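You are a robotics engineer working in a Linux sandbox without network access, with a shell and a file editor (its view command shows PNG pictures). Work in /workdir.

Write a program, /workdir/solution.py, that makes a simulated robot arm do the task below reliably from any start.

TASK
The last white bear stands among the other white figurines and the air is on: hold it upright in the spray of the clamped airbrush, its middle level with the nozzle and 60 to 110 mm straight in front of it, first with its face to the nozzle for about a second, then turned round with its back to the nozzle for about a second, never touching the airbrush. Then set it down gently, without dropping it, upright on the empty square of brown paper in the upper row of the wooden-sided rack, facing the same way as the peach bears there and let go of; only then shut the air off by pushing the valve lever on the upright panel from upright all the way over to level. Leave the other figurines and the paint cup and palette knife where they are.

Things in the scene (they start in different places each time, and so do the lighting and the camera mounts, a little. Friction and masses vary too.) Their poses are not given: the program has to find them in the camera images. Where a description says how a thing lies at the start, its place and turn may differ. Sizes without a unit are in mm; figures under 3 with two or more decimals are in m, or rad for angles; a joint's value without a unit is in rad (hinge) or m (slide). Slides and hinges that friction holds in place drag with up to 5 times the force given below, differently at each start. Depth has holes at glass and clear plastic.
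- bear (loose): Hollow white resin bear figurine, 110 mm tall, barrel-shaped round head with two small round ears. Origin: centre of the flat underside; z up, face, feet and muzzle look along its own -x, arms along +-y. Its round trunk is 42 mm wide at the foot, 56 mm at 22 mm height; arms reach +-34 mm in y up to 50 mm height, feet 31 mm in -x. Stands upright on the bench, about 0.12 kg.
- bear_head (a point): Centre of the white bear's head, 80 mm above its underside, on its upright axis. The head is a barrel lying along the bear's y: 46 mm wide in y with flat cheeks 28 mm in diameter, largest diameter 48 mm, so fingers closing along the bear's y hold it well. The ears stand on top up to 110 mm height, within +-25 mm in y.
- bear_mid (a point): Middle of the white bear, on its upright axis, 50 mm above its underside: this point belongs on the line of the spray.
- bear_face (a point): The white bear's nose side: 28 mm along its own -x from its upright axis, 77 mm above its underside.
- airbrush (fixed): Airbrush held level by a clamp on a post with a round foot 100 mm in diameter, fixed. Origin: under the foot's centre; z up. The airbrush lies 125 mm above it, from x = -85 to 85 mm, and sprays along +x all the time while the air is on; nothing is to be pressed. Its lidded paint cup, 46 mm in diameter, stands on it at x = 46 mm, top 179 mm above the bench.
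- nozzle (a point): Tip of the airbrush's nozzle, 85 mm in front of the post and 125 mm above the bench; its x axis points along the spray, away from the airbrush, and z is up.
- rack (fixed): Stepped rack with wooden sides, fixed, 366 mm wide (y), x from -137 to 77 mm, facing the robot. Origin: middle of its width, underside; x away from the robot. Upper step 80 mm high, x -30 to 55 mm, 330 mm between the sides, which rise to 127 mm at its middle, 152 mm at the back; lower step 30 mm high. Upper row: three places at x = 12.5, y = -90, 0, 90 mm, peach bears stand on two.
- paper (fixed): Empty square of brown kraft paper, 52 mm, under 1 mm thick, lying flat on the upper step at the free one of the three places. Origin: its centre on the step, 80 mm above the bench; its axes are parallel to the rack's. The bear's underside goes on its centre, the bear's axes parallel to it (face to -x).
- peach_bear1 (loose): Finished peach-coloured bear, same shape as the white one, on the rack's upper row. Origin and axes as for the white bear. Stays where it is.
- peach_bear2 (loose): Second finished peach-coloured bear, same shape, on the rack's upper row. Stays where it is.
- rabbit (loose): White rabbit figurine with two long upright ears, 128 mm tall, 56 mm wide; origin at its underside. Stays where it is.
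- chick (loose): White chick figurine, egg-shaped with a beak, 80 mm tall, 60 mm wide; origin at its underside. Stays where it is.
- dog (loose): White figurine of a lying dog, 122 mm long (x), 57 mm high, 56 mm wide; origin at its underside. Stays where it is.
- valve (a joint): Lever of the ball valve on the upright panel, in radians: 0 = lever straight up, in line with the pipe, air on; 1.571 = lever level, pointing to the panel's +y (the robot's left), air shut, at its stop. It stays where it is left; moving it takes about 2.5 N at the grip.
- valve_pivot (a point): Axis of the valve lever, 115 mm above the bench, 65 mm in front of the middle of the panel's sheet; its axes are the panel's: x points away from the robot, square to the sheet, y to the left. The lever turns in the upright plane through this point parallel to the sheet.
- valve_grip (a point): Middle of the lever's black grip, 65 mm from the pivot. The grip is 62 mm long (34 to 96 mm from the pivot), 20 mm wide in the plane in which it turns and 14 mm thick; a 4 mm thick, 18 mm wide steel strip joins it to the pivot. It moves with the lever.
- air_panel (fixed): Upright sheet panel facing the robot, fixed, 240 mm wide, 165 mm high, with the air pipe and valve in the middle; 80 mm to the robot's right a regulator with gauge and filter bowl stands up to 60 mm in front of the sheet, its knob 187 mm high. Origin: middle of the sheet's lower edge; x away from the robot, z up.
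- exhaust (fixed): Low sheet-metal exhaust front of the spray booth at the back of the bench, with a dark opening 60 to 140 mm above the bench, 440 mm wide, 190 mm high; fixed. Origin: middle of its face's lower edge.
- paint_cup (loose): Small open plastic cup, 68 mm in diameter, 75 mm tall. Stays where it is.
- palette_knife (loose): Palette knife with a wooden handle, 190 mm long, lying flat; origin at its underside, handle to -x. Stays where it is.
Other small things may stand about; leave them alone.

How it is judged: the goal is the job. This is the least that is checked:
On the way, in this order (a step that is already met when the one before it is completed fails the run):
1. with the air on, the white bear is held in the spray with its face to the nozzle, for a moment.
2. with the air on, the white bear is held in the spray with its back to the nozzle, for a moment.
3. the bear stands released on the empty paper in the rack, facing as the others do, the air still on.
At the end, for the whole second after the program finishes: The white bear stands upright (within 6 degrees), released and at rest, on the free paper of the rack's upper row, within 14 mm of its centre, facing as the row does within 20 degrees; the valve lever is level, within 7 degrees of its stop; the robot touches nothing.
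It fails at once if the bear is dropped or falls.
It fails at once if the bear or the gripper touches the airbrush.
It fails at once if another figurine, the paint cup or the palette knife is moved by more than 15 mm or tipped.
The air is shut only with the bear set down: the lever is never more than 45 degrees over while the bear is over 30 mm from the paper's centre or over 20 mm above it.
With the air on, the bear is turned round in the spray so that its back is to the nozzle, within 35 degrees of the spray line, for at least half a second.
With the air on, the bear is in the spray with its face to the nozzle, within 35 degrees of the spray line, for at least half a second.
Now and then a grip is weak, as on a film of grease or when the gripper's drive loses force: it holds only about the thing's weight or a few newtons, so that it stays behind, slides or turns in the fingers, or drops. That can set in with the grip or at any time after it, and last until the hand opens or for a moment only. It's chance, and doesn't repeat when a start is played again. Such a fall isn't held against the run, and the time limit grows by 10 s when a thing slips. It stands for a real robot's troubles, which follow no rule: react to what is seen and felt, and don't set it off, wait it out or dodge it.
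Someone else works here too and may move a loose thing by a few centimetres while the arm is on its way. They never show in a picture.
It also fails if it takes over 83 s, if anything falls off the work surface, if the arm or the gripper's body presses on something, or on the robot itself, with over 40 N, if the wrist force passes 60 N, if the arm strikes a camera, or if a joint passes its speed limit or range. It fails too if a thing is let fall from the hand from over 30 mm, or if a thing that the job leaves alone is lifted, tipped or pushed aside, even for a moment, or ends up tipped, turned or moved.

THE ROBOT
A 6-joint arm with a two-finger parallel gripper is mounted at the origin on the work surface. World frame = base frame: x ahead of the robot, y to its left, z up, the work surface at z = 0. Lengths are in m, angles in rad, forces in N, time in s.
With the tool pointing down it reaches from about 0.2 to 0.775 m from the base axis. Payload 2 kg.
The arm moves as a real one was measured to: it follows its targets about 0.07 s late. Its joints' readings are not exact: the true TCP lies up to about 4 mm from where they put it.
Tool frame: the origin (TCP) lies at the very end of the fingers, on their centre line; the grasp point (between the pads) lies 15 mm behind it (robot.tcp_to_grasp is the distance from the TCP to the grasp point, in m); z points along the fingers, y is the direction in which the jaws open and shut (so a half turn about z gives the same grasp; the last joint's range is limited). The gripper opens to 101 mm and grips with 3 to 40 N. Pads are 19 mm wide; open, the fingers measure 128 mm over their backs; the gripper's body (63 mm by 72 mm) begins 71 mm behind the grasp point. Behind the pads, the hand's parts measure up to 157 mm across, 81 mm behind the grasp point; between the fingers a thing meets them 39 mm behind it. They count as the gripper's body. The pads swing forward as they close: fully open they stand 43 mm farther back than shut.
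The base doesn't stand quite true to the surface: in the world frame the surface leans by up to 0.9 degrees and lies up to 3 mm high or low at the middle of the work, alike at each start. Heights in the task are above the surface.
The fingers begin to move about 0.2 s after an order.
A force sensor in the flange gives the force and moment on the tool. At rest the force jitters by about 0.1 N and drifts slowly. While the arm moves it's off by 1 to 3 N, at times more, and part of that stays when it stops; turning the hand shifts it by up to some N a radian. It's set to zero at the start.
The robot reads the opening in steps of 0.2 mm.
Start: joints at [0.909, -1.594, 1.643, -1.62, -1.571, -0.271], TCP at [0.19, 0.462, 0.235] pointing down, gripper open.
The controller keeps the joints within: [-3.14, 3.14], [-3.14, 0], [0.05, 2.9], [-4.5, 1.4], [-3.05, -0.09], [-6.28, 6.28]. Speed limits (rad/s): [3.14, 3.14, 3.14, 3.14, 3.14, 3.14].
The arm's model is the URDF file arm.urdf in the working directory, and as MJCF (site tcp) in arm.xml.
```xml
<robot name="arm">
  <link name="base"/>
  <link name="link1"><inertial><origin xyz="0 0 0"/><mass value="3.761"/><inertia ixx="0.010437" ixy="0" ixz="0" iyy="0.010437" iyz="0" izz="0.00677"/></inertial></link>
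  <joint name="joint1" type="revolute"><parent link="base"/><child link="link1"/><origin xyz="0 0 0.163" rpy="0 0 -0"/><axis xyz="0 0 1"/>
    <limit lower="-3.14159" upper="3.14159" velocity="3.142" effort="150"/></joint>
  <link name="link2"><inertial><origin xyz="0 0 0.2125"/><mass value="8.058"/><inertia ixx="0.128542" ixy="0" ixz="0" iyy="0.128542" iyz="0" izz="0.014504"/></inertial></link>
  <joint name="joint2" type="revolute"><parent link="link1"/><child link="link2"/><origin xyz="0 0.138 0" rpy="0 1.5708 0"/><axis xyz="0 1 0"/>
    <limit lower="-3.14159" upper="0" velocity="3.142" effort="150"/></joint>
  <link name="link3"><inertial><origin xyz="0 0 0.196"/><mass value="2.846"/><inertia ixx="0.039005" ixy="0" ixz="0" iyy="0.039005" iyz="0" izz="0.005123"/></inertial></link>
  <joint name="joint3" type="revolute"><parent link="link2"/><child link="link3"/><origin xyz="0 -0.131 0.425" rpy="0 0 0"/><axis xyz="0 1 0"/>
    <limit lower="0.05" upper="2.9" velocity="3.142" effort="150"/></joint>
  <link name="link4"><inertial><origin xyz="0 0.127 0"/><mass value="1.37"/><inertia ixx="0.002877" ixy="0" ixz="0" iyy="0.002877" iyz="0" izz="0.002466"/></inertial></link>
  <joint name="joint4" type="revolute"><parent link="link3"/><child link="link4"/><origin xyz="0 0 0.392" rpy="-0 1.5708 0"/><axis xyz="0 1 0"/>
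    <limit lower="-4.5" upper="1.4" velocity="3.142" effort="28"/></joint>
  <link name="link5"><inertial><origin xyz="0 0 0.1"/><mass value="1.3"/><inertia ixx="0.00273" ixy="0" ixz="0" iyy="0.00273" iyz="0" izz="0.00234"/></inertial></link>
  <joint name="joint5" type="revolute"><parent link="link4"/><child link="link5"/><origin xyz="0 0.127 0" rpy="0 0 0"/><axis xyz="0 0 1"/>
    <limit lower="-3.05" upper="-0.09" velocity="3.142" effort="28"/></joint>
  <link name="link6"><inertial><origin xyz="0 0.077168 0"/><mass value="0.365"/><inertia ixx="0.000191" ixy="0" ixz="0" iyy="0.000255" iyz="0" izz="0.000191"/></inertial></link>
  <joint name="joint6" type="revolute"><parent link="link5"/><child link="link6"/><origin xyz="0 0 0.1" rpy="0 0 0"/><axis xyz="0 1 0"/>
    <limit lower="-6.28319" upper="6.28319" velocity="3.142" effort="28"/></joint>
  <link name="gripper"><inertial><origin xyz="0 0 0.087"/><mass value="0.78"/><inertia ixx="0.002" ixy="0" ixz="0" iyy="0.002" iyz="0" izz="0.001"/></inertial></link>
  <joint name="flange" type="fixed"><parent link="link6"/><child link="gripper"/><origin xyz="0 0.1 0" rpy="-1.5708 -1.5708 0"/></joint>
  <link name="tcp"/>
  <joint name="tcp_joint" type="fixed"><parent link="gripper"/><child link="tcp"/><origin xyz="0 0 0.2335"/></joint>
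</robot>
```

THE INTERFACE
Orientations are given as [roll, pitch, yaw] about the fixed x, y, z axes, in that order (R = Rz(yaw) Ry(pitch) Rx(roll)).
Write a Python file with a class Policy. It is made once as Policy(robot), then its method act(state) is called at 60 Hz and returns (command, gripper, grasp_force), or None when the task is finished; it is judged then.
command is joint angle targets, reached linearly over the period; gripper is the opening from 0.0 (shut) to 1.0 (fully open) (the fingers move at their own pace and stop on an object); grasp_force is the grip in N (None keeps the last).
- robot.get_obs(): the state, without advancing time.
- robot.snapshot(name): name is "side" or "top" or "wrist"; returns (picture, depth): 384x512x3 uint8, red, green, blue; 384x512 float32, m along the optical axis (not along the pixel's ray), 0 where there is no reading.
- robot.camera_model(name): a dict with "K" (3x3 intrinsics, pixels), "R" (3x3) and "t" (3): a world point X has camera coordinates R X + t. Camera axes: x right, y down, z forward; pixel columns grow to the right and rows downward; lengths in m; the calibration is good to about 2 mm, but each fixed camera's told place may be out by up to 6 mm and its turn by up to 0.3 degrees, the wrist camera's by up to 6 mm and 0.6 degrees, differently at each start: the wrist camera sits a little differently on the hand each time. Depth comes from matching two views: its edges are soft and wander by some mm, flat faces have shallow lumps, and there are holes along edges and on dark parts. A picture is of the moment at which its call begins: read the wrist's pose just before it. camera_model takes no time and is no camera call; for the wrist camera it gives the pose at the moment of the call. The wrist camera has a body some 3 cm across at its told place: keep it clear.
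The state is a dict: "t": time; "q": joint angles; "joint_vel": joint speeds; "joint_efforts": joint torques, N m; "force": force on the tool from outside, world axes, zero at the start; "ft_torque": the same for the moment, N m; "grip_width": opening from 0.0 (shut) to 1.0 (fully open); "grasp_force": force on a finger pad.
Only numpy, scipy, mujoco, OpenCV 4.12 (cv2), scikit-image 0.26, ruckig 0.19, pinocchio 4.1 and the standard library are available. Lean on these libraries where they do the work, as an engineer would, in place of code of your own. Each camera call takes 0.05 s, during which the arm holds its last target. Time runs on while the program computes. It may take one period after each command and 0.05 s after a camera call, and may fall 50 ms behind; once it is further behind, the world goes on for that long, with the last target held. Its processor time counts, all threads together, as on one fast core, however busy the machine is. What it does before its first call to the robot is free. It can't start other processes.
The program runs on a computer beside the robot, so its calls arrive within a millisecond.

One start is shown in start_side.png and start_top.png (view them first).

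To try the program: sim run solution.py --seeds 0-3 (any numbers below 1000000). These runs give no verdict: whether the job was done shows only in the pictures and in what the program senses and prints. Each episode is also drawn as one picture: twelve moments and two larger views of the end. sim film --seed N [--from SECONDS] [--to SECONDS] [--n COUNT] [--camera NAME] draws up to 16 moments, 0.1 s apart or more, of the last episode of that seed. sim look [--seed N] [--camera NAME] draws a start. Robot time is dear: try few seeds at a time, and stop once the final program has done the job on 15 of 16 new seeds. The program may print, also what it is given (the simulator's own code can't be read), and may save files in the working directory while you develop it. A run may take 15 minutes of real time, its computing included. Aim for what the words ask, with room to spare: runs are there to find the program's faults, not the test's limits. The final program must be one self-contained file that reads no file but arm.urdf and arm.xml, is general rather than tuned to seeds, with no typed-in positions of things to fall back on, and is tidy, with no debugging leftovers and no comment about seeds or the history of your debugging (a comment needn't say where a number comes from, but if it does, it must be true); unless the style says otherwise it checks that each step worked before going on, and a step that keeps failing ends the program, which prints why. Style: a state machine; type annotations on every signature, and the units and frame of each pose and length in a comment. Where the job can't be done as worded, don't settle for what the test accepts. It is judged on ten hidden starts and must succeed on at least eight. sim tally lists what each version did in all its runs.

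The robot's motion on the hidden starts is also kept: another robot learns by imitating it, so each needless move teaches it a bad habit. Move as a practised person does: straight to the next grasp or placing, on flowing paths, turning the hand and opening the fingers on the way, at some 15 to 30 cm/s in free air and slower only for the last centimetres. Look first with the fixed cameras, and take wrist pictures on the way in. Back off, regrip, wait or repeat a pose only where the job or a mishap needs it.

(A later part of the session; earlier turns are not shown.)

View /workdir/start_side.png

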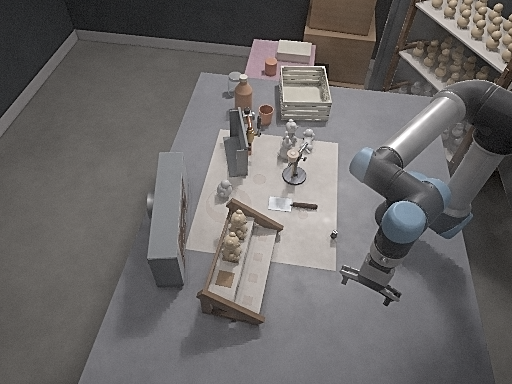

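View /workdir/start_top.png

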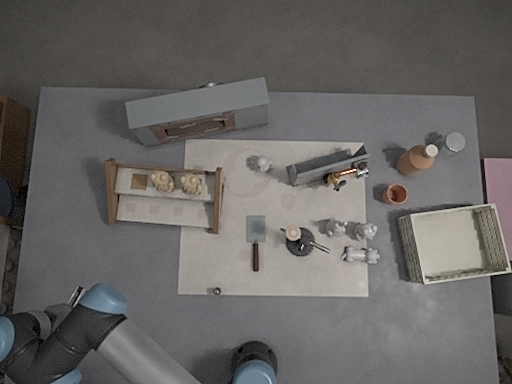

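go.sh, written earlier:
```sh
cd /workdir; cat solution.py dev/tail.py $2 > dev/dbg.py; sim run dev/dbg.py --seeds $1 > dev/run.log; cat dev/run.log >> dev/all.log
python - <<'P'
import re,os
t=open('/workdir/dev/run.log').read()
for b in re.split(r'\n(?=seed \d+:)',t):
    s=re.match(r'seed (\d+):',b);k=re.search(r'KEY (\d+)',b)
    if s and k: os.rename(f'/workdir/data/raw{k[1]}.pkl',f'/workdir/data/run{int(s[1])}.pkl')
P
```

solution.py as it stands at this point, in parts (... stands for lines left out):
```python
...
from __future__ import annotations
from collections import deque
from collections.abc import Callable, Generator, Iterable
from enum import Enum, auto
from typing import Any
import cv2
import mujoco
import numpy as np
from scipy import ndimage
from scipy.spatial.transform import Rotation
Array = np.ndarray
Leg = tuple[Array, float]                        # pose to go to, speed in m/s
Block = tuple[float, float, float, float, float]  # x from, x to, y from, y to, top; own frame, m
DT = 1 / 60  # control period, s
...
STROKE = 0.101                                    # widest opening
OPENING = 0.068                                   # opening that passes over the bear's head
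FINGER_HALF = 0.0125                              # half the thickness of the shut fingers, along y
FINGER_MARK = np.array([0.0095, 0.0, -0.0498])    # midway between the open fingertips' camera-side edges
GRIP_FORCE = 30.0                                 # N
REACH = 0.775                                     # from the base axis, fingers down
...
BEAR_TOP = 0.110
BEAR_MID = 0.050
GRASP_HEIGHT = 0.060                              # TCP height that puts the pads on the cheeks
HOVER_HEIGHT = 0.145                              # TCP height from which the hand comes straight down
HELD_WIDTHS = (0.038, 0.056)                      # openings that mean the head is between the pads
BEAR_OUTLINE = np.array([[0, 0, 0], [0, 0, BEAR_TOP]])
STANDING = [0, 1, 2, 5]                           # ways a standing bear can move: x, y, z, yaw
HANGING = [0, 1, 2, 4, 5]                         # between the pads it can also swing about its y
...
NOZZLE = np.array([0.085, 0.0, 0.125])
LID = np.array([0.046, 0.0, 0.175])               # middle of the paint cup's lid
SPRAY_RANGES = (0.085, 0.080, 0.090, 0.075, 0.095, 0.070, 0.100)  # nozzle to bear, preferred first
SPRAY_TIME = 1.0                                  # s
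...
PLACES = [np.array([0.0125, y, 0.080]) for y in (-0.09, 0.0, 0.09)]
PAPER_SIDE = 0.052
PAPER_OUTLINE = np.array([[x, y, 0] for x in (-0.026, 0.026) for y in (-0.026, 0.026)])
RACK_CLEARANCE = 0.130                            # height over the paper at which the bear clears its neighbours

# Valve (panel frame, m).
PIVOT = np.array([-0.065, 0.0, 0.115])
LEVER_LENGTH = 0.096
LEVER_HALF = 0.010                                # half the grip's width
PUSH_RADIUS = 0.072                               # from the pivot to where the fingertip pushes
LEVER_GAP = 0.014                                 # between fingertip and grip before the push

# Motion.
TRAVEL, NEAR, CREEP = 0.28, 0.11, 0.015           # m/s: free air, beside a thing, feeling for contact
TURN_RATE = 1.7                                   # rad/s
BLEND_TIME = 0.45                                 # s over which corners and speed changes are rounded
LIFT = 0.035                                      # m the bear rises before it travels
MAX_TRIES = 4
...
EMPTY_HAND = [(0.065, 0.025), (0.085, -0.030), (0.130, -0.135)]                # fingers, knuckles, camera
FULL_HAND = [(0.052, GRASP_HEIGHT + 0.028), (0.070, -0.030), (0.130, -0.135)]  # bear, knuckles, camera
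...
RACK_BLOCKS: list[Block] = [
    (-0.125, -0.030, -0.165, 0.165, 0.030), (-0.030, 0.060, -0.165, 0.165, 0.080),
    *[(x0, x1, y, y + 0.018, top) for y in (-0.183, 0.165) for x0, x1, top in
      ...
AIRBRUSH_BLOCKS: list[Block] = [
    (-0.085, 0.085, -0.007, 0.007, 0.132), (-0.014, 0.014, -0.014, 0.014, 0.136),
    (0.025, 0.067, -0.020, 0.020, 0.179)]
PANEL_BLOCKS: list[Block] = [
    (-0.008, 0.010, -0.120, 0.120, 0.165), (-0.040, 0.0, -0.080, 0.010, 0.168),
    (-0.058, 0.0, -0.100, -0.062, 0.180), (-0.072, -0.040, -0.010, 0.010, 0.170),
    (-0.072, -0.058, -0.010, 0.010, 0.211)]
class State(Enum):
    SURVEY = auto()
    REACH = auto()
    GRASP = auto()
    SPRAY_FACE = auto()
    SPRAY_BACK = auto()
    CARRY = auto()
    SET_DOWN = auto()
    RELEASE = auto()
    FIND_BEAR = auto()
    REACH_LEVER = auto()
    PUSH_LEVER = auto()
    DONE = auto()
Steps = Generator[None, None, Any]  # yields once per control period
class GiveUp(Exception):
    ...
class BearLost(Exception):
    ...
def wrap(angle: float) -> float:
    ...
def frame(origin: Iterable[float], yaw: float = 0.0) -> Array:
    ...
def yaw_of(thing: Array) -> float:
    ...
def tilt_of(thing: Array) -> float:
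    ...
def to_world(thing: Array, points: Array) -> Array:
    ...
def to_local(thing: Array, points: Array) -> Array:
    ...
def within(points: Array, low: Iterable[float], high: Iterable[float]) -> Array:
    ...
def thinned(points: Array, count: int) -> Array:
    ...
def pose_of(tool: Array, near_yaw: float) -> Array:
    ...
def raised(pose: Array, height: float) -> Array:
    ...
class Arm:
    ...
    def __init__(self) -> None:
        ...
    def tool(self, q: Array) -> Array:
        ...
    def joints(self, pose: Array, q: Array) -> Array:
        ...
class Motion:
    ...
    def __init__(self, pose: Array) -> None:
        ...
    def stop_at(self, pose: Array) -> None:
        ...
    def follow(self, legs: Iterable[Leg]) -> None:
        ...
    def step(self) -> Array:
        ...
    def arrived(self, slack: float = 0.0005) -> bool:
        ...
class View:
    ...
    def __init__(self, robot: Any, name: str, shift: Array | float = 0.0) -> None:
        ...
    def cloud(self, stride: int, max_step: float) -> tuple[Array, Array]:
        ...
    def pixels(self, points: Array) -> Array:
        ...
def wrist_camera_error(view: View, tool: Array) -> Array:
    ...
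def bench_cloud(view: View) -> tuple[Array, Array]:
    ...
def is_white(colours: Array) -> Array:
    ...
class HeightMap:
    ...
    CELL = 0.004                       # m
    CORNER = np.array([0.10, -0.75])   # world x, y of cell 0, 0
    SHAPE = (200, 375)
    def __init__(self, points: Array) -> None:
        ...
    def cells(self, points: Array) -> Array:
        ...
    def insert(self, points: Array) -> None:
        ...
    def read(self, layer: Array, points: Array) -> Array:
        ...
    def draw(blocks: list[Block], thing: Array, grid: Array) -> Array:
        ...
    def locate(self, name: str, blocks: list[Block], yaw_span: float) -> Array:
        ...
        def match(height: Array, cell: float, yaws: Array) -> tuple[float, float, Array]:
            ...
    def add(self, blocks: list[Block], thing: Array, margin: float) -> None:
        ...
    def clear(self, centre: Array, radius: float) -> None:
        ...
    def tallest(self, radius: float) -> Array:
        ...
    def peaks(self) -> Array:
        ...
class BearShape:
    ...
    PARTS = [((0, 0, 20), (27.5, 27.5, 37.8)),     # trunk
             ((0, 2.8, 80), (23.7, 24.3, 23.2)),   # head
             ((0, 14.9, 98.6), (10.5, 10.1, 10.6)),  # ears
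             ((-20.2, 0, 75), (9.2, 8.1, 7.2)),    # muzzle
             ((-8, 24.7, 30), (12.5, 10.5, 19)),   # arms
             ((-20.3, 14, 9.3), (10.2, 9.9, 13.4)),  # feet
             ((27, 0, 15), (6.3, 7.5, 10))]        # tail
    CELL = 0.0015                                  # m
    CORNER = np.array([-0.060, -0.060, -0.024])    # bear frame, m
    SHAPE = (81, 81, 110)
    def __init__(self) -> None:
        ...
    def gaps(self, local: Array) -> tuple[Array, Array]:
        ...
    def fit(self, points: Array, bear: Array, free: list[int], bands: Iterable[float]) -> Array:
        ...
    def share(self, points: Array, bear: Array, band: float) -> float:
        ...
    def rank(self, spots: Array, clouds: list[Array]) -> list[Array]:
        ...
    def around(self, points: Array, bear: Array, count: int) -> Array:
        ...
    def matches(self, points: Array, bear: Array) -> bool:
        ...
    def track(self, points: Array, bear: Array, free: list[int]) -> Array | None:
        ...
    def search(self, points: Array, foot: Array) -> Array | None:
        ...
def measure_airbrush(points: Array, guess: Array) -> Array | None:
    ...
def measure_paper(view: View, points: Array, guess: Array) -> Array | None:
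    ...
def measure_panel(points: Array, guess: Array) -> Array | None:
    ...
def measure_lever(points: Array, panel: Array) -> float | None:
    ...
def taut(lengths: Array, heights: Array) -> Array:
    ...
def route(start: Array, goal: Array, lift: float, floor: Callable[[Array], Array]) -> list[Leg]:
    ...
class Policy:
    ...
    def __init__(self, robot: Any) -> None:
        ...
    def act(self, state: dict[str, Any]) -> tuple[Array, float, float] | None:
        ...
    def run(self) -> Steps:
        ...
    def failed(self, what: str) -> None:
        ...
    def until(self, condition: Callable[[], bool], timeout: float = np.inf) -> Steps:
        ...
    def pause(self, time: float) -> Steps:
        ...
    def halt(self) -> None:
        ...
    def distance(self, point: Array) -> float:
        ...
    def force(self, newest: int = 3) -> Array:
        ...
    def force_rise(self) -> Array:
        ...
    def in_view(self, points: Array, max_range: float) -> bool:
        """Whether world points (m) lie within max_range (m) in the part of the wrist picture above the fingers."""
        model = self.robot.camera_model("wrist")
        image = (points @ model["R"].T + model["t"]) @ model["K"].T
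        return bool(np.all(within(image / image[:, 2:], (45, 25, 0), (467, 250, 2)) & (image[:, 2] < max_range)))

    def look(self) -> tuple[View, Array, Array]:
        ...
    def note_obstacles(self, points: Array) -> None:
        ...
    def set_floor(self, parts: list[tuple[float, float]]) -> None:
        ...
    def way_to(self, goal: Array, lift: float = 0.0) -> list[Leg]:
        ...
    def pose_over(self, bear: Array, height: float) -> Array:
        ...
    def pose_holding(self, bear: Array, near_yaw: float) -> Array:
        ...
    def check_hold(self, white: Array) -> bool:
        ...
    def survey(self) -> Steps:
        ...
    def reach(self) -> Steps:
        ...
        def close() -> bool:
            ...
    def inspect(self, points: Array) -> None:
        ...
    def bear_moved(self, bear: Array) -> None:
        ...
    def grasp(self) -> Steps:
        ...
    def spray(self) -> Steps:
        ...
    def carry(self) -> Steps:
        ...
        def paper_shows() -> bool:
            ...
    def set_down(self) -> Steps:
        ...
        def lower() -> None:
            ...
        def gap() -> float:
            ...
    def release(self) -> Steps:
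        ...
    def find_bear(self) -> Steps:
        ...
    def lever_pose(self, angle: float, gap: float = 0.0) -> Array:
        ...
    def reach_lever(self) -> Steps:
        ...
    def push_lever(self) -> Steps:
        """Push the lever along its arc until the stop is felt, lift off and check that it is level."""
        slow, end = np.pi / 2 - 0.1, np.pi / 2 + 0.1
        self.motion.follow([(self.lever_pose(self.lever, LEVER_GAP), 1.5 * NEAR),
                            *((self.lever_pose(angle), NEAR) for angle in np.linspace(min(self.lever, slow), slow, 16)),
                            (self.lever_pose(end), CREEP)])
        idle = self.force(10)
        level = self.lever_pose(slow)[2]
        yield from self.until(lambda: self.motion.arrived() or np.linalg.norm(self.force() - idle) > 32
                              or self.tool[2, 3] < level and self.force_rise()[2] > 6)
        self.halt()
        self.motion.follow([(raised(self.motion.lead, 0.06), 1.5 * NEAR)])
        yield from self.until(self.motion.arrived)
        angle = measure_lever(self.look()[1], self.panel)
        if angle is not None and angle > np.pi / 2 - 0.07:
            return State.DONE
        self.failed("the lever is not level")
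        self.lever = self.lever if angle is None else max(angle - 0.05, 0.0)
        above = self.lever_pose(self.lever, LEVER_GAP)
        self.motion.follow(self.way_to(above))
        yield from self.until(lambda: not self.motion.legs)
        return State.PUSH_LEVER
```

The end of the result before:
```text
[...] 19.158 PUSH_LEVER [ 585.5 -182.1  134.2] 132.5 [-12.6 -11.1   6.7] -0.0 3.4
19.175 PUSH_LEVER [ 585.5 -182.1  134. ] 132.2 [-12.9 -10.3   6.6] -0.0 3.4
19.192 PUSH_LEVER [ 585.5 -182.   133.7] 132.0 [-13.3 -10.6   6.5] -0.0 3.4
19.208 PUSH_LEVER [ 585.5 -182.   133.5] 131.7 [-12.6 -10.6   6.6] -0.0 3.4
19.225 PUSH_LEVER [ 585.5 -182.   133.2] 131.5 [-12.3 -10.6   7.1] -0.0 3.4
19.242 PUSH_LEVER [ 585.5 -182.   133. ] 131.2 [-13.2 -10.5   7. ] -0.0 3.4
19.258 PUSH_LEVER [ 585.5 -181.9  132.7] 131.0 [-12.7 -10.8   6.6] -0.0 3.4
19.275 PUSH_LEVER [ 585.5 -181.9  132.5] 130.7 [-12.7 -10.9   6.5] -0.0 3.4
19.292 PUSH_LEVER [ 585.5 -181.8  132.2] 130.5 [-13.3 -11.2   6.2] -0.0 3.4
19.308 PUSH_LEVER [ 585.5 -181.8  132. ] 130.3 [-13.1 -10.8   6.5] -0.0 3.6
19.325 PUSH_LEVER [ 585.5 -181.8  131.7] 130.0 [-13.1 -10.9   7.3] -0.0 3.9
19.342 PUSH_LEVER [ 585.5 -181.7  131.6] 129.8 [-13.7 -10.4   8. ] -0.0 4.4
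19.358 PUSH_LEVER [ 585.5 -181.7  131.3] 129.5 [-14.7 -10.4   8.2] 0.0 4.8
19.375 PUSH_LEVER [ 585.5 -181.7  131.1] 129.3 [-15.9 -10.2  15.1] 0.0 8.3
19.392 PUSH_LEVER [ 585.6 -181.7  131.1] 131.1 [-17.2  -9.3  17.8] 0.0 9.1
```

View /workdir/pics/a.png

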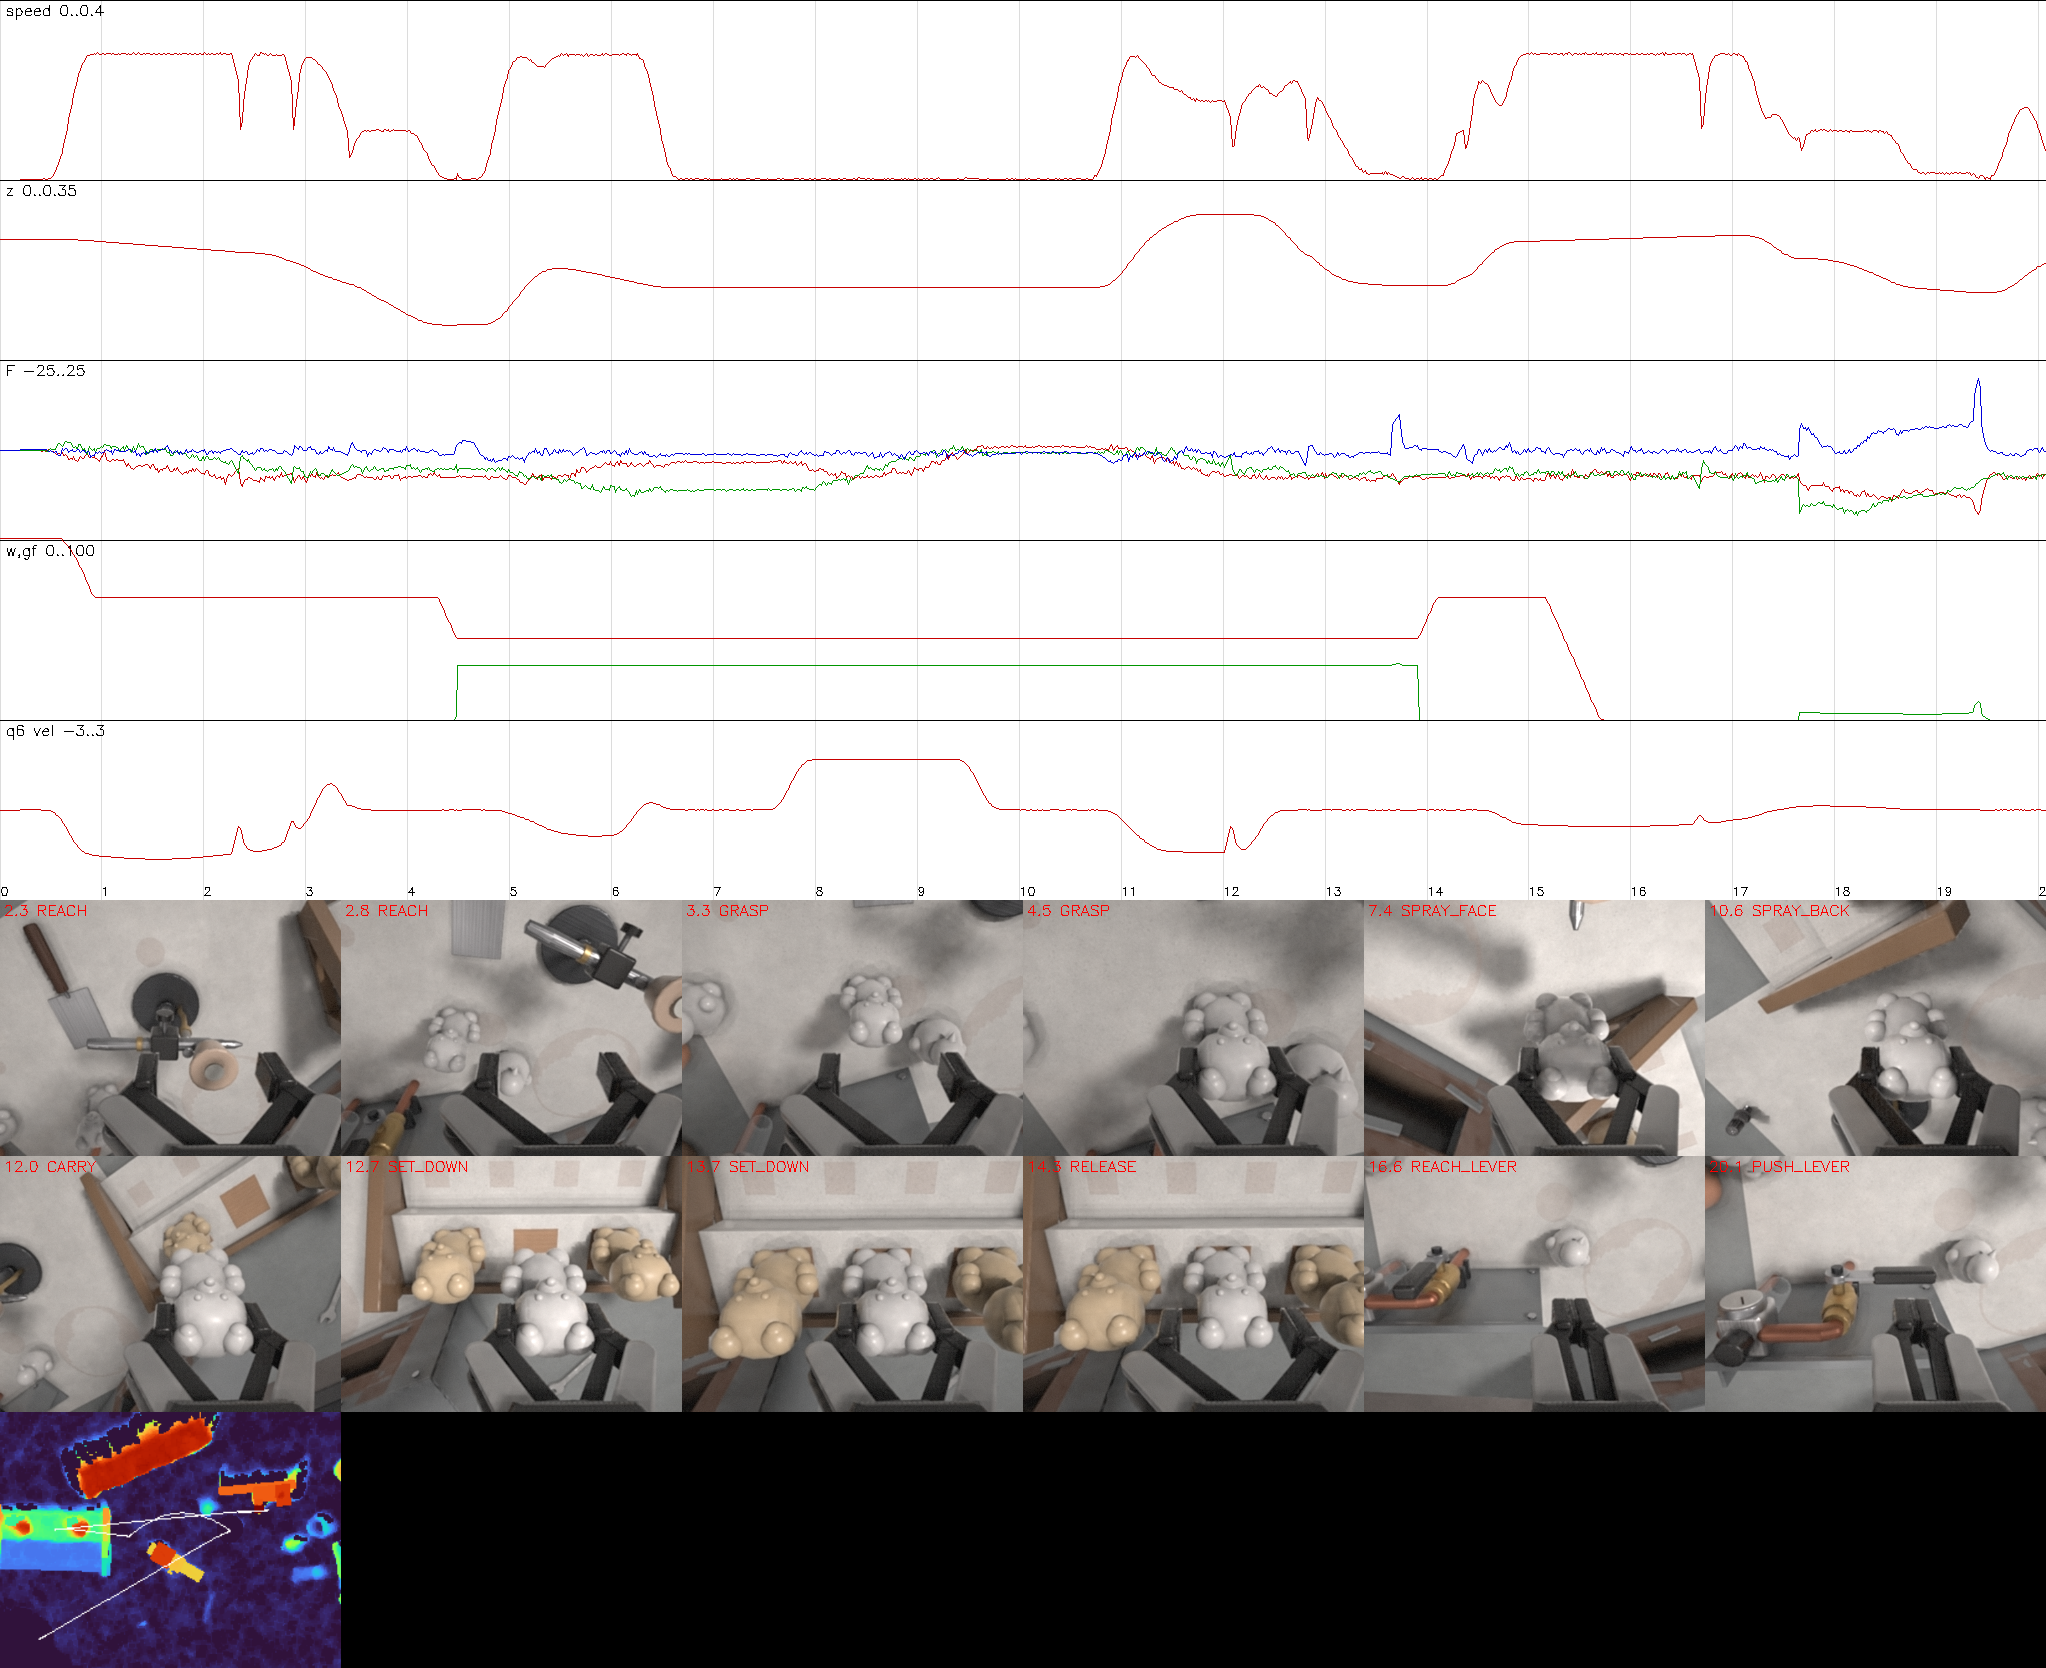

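```bash
cd /workdir; sed -i 's/(467, 250, 2)/(467, 220, 2)/; s/^LEVER_GAP = 0.014 /LEVER_GAP = 0.018 /; s|slow, end = np.pi / 2 - 0.1, np.pi / 2 + 0.1|slow, end = np.pi / 2 - 0.08, np.pi / 2 + 0.14|' solution.py; bash dev/go.sh 1-6; cat dev/run.log; bash dev/go.sh 14;  cat dev/run.log
```

```text
seed 1: ran (23.07 s, 0.09 s of it while the program computed)
  peaks (forces smoothed over 0.04 s; joint_speed as a share of its limit): {'wrist_N': 12.19, 'joint_speed': 0.56}
  printed:
    0.0 SURVEY w 100.9 f 0.0 held None
    0.26 REACH w 100.9 f 0.0 held None
        measure_airbrush [ 417.2 -189.9    8.    48.6    0. ] guess [ 420.  -190.     0.    50.3    0. ]
        match True [ 530.6 -274.6    8.3   36.7    0. ] 839 0.95
    3.02 GRASP w 68.0 f 0.0 held None
        match True [ 531.2 -272.4    8.7   36.6    0. ] 805 0.98
        match True [ 531.6 -272.4    9.4   36.8    0.2] 884 0.98
    5.21 SPRAY_FACE w 45.4 f 31.8 held [ 0.1  0.2 60.3]
        match True [529.7 -62.   83.6  48.2   0.1] 867 0.98
    8.36 SPRAY_BACK w 45.4 f 31.5 held [ 0.1  0.2 60.3]
        match True [ 529.2  -62.5   83.4 -131.5    0.2] 874 0.98
    11.49 CARRY w 45.4 f 31.4 held [ 0.1  0.2 60.3]
        measure_paper [528.9 461.6  81.2  -1.7   0. ] guess [531.2 471.6  80.   -1.7   0. ]
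    13.68 SET_DOWN w 45.4 f 31.5 held [ 0.1  0.2 60.3]
        match True [529.3 461.7 156.1  -2.4   0.2] 869 0.98
        match True [529.2 461.5  84.1  -2.3   0.1] 884 0.98
    15.07 RELEASE w 45.4 f 32.5 held None
        match True [528.8 461.3  84.   -1.8   0. ] 841 0.98
    15.88 REACH_LEVER w 68.0 f 0.0 held None
        measure_panel [ 645.9 -289.7    6.8  -15.9    0. ] guess [ 656.  -286.     8.   -13.8    0. ]
    18.86 PUSH_LEVER w -0.0 f 0.0 held None
        measure_lever 1.5562431831362187 guess [ 645.9 -289.7    6.8  -15.9    0. ]
    Done: the bear is sprayed and racked, and the air is off.
    21.73 DONE w -0.0 f 0.0 held None
    KEY 838966
seed 2: ran (22.93 s, 0.12 s of it while the program computed)
  peaks (forces smoothed over 0.04 s; joint_speed as a share of its limit): {'wrist_N': 15.91, 'joint_speed': 0.54}; upsets: ['bear was moved 19 mm at 3.5 s']
  printed:
    0.0 SURVEY w 100.9 f 0.0 held None
    0.28 REACH w 100.9 f 0.0 held None
        match True [ 539.8 -233.7    7.6  -12.6    0. ] 876 0.96
        measure_airbrush [ 407.2 -204.     7.9   60.7    0. ] guess [ 416.  -210.     0.    65.8    0. ]
    2.95 GRASP w 68.0 f 0.0 held None
        match False [ 558.3 -240.4    7.3  -31.7    0. ] 786 0.67
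    3.7 s: the bear is no longer where it was.
        match True [ 558.8 -242.7    8.7  -12.9    0. ] 925 0.98
    3.92 REACH w 68.0 f 0.0 held None
    4.0 GRASP w 68.0 f 0.0 held None
        match True [ 559.  -242.2    9.   -12.6    0. ] 819 0.98
        match True [ 559.5 -241.8    8.9  -12.6    0.1] 874 0.98
    6.17 SPRAY_FACE w 45.4 f 31.5 held [ 0.2  0.1 60.2]
        match True [490.1 -55.1  82.8  60.8   0.1] 856 0.98
    9.45 SPRAY_BACK w 45.4 f 31.2 held [ 0.2  0.1 60.2]
        match True [ 490.4  -56.5   82.8 -119.8    0.2] 859 0.98
    12.58 CARRY w 45.4 f 31.2 held [ 0.2  0.1 60.2]
        measure_paper [594.6 320.1  84.6  -3.4   0. ] guess [600.5 317.3  80.   -3.4   0. ]
    14.3 SET_DOWN w 45.4 f 31.2 held [ 0.2  0.1 60.2]
        match True [595.2 320.6 158.7  -3.3   0.2] 855 0.98
        match True [594.8 320.6  84.5  -3.6   0.1] 870 0.98
    15.83 RELEASE w 45.4 f 32.0 held None
        match True [595.4 320.4  84.9  -3.9   0. ] 839 0.98
    16.63 REACH_LEVER w 68.0 f 0.0 held None
        measure_panel [ 659.2 -189.1    6.5   -1.6    0. ] guess [ 668.  -194.     7.9   -1.7    0. ]
    18.65 PUSH_LEVER w -0.0 f 0.0 held None
        measure_lever 1.5627612284793972 guess [ 659.2 -189.1    6.5   -1.6    0. ]
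    Done: the bear is sprayed and racked, and the air is off.
    21.58 DONE w -0.0 f 0.0 held None
    KEY 457566
seed 3: ran (22.74 s, 0.09 s of it while the program computed)
  peaks (forces smoothed over 0.04 s; joint_speed as a share of its limit): {'wrist_N': 10.71, 'joint_speed': 0.54}; upsets: ['bear was moved 25 mm at 2.7 s']
  printed:
    0.0 SURVEY w 100.9 f 0.0 held None
    0.26 REACH w 100.9 f 0.0 held None
        match True [ 449.  -324.8    9.6   14.6    0. ] 724 0.97
        measure_airbrush None guess [408.   -6.    0.   65.8   0. ]
    3.39 GRASP w 68.0 f 0.0 held None
        match True [ 450.  -324.9    9.8   14.6    0. ] 842 0.97
        match True [ 450.2 -324.7    9.8   14.8    0.1] 903 0.97
    5.01 SPRAY_FACE w 45.4 f 30.7 held [ 0.1  0.2 60.2]
        match True [477.7 149.4  74.9  65.8   0.2] 872 0.97
    8.84 SPRAY_BACK w 45.4 f 28.5 held [ 0.1  0.2 60.2]
        match True [ 477.3  148.5   75.  -114.6    0.5] 880 0.97
    11.97 CARRY w 45.4 f 28.5 held [ 0.1  0.2 60.2]
        measure_paper [559.4 430.3  82.7  -1.7   0. ] guess [564.5 433.6  80.   -1.7   0. ]
    13.49 SET_DOWN w 45.4 f 28.5 held [ 0.1  0.2 60.2]
        match True [559.7 430.3 156.9  -1.9   0.2] 882 0.97
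        match True [559.7 430.3  84.3  -2.3   0.2] 905 0.97
    14.93 RELEASE w 45.4 f 27.6 held None
        match True [559.3 430.6  84.4  -2.    0. ] 852 0.97
    15.72 REACH_LEVER w 68.0 f 0.0 held None
        measure_panel [ 638.4 -269.     8.5   11.6    0. ] guess [ 644.  -282.     0.    10.3    0. ]
    18.48 PUSH_LEVER w -0.0 f 0.0 held None
        measure_lever 1.5732414022599224 guess [ 638.4 -269.     8.5   11.6    0. ]
    Done: the bear is sprayed and racked, and the air is off.
    21.39 DONE w -0.0 f 0.0 held None
    KEY 853210
seed 4: ran (21.17 s, 0.17 s of it while the program computed)
  peaks (forces smoothed over 0.04 s; joint_speed as a share of its limit): {'wrist_N': 15.03, 'joint_speed': 0.54}
  printed:
    0.0 SURVEY w 100.9 f 0.0 held None
    0.34 REACH w 100.9 f 0.0 held None
        measure_airbrush [ 471.5 -138.6    8.    60.4    0. ] guess [ 476.  -142.     0.    58.9    0. ]
        match True [ 581.1 -207.9    9.3  -13.7    0. ] 522 0.96
    3.16 GRASP w 68.0 f 0.0 held None
        match True [ 581.9 -208.3    8.8  -14.     0. ] 753 0.97
        match True [ 582.4 -208.4    8.6  -12.7    0.1] 841 0.97
    4.91 SPRAY_FACE w 45.4 f 31.2 held [ 0.2  0.  60.3]
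        match True [548.   -3.3  82.6  60.7   0.1] 824 0.98
    8.01 SPRAY_BACK w 45.4 f 30.8 held [ 0.2  0.  60.3]
        match True [ 547.7   -4.2   82.5 -118.9    0.1] 817 0.97
    11.14 CARRY w 45.4 f 31.0 held [ 0.2  0.  60.3]
        measure_paper [554.4 134.8  85.9   1.7   0. ] guess [559.2 140.4  80.    1.7   0. ]
    12.82 SET_DOWN w 45.4 f 30.8 held [ 0.2  0.  60.3]
        match True [554.9 134.7 160.    2.4   0.2] 823 0.97
        match True [554.5 134.8  85.3   2.3   0. ] 828 0.98
    14.38 RELEASE w 45.4 f 31.8 held None
        match True [554.9 134.7  85.5   2.8   0. ] 785 0.97
    15.18 REACH_LEVER w 68.0 f 0.0 held None
        measure_panel [ 666.9 -280.3    7.4    2.9    0. ] guess [ 668.  -290.     8.     1.7    0. ]
    16.88 PUSH_LEVER w -0.0 f 0.0 held None
        measure_lever 1.55555906976109 guess [ 666.9 -280.3    7.4    2.9    0. ]
    Done: the bear is sprayed and racked, and the air is off.
    19.82 DONE w -0.0 f 0.0 held None
    KEY 258628
seed 5: ran (22.22 s, 0.19 s of it while the program computed)
  peaks (forces smoothed over 0.04 s; joint_speed as a share of its limit): {'wrist_N': 13.56, 'joint_speed': 0.54}
  printed:
    0.0 SURVEY w 100.9 f 0.0 held None
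    0.28 REACH w 100.9 f 0.0 held None
        measure_airbrush [ 389.1 -102.     6.4   67.9    0. ] guess [ 392. -106.    0.   71.    0.]
        match True [ 489.7 -251.8    7.3   -1.4    0. ] 533 0.96
    3.03 GRASP w 68.0 f 0.0 held None
        match True [ 491.8 -250.4    8.    -2.4    0. ] 781 0.97
        match True [ 492.4 -250.4    8.5   -2.8    0.2] 859 0.98
    4.75 SPRAY_FACE w 45.4 f 31.3 held [ 0.2  0.1 60.2]
        match True [453.   56.3  81.8  68.2   0.1] 832 0.98
    8.1 SPRAY_BACK w 45.4 f 30.8 held [ 0.2  0.1 60.2]
        match True [ 452.8   54.5   81.8 -112.6    0.4] 830 0.98
    11.23 CARRY w 45.4 f 31.0 held [ 0.2  0.1 60.2]
        measure_paper [556.7 399.3  82.3  -5.2   0. ] guess [560.5 402.5  80.   -5.2   0. ]
    13.0 SET_DOWN w 45.4 f 30.8 held [ 0.2  0.1 60.2]
        match True [557.5 399.5 157.   -5.1   0.2] 843 0.97
        match True [557.5 399.5  83.7  -4.9   0.2] 864 0.97
    14.47 RELEASE w 45.4 f 32.0 held None
        match True [557.3 399.3  83.8  -5.1   0. ] 803 0.98
    15.27 REACH_LEVER w 68.0 f 0.0 held None
        measure_panel [ 630.6 -288.6    7.    -3.9    0. ] guess [ 636.  -294.     6.4   -3.4    0. ]
    17.92 PUSH_LEVER w -0.0 f 0.0 held None
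        measure_lever 1.5641722871795674 guess [ 630.6 -288.6    7.    -3.9    0. ]
    Done: the bear is sprayed and racked, and the air is off.
    20.8 DONE w -0.0 f 0.0 held None
    KEY 355326
seed 6: ran (21.62 s, 0.09 s of it while the program computed)
  peaks (forces smoothed over 0.04 s; joint_speed as a share of its limit): {'wrist_N': 15.84, 'joint_speed': 0.54}
  printed:
    0.0 SURVEY w 100.9 f 0.0 held None
    0.26 REACH w 100.9 f 0.0 held None
        match True [ 509.9 -308.4    9.9    3.6    0. ] 578 0.96
        measure_airbrush [ 453.3 -122.6    6.9   55.     0. ] guess [ 456.  -126.     0.    53.8    0. ]
    3.16 GRASP w 68.0 f 0.0 held None
        match True [ 511.7 -308.     9.6    2.9    0. ] 826 0.98
        match True [ 512.3 -307.9    9.5    3.     0.4] 929 0.97
    4.88 SPRAY_FACE w 45.4 f 31.6 held [ 0.2  0.2 60.3]
        match True [550.7  17.1  81.8  55.3   0.2] 899 0.98
    7.84 SPRAY_BACK w 45.4 f 31.2 held [ 0.2  0.2 60.3]
        match True [ 550.5   16.5   81.8 -124.9    0.2] 904 0.98
    10.97 CARRY w 45.4 f 31.3 held [ 0.2  0.2 60.3]
        measure_paper [506.2 268.3  84.5  -1.7   0. ] guess [509.8 271.7  80.   -1.7   0. ]
    12.61 SET_DOWN w 45.4 f 31.2 held [ 0.2  0.2 60.3]
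        match True [506.7 268.3 158.9  -2.    0.3] 916 0.98
        match True [506.2 268.3  84.6  -1.9   0.1] 923 0.97
    14.14 RELEASE w 45.4 f 32.2 held None
        match True [506.3 268.3  84.7  -1.    0. ] 865 0.98
    14.94 REACH_LEVER w 68.0 f 0.0 held None
        measure_panel [ 660.3 -329.     8.4   -0.1    0. ] guess [ 664.  -338.     6.9    0.     0. ]
    17.31 PUSH_LEVER w -0.0 f 0.0 held None
        measure_lever 1.5663014807980928 guess [ 660.3 -329.     8.4   -0.1    0. ]
    Done: the bear is sprayed and racked, and the air is off.
    20.27 DONE w -0.0 f 0.0 held None
    KEY 702826
seed 1 drawn, picture: /workdir/pics/film_24_1.png
seed 2 drawn, picture: /workdir/pics/film_24_2.png
seed 3 drawn, picture: /workdir/pics/film_24_3.png
seed 4 drawn, picture: /workdir/pics/film_24_4.png
seed 5 drawn, picture: /workdir/pics/film_24_5.png
seed 6 drawn, picture: /workdir/pics/film_24_6.png
6 run
seed 14: ran (22.64 s, 0.14 s of it while the program computed)
  peaks (forces smoothed over 0.04 s; joint_speed as a share of its limit): {'wrist_N': 15.28, 'joint_speed': 0.54}
  printed:
    0.0 SURVEY w 100.9 f 0.0 held None
    0.31 REACH w 100.9 f 0.0 held None
        measure_airbrush [ 424.3 -174.     8.8   66.2    0. ] guess [ 428.  -178.     0.    69.2    0. ]
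        match True [ 553.4 -261.6    9.4   30.5    0. ] 922 0.88
    3.11 GRASP w 68.0 f 0.0 held None
        match True [ 556.2 -260.1    9.4   30.9    0. ] 830 0.91
        match True [ 556.3 -260.1    9.6   31.1    0.2] 884 0.97
    5.22 SPRAY_FACE w 45.4 f 31.6 held [ 0.1  0.2 60.2]
        match True [493.1 -18.4  83.9  66.3   0.2] 868 0.98
    8.53 SPRAY_BACK w 45.4 f 31.2 held [ 0.1  0.2 60.2]
        match True [ 492.4  -18.7   83.9 -113.9    0.1] 868 0.98
    11.66 CARRY w 45.4 f 31.3 held [ 0.1  0.2 60.2]
        measure_paper [563.6 393.6  83.5  -3.3   0. ] guess [567.2 403.6  80.   -1.7   0. ]
    13.49 SET_DOWN w 45.4 f 31.2 held [ 0.1  0.2 60.2]
        match True [563.7 393.6 157.9  -3.4   0.2] 865 0.98
        match True [563.3 393.6  84.7  -3.1   0.4] 894 0.98
    14.96 RELEASE w 45.4 f 32.6 held None
        match True [563.4 393.4  84.6  -3.2   0. ] 835 0.98
    15.76 REACH_LEVER w 68.0 f 0.0 held None
        measure_panel [ 652.6 -280.5    5.8  -15.2    0. ] guess [ 660.  -282.     8.8  -13.8    0. ]
    18.44 PUSH_LEVER w -0.0 f 0.0 held None
        measure_lever 1.5265360400373962 guess [ 652.6 -280.5    5.8  -15.2    0. ]
    Done: the bear is sprayed and racked, and the air is off.
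    21.29 DONE w -0.0 f 0.0 held None
    KEY 550849
seed 14 drawn, picture: /workdir/pics/film_25_14.png
1 run
```

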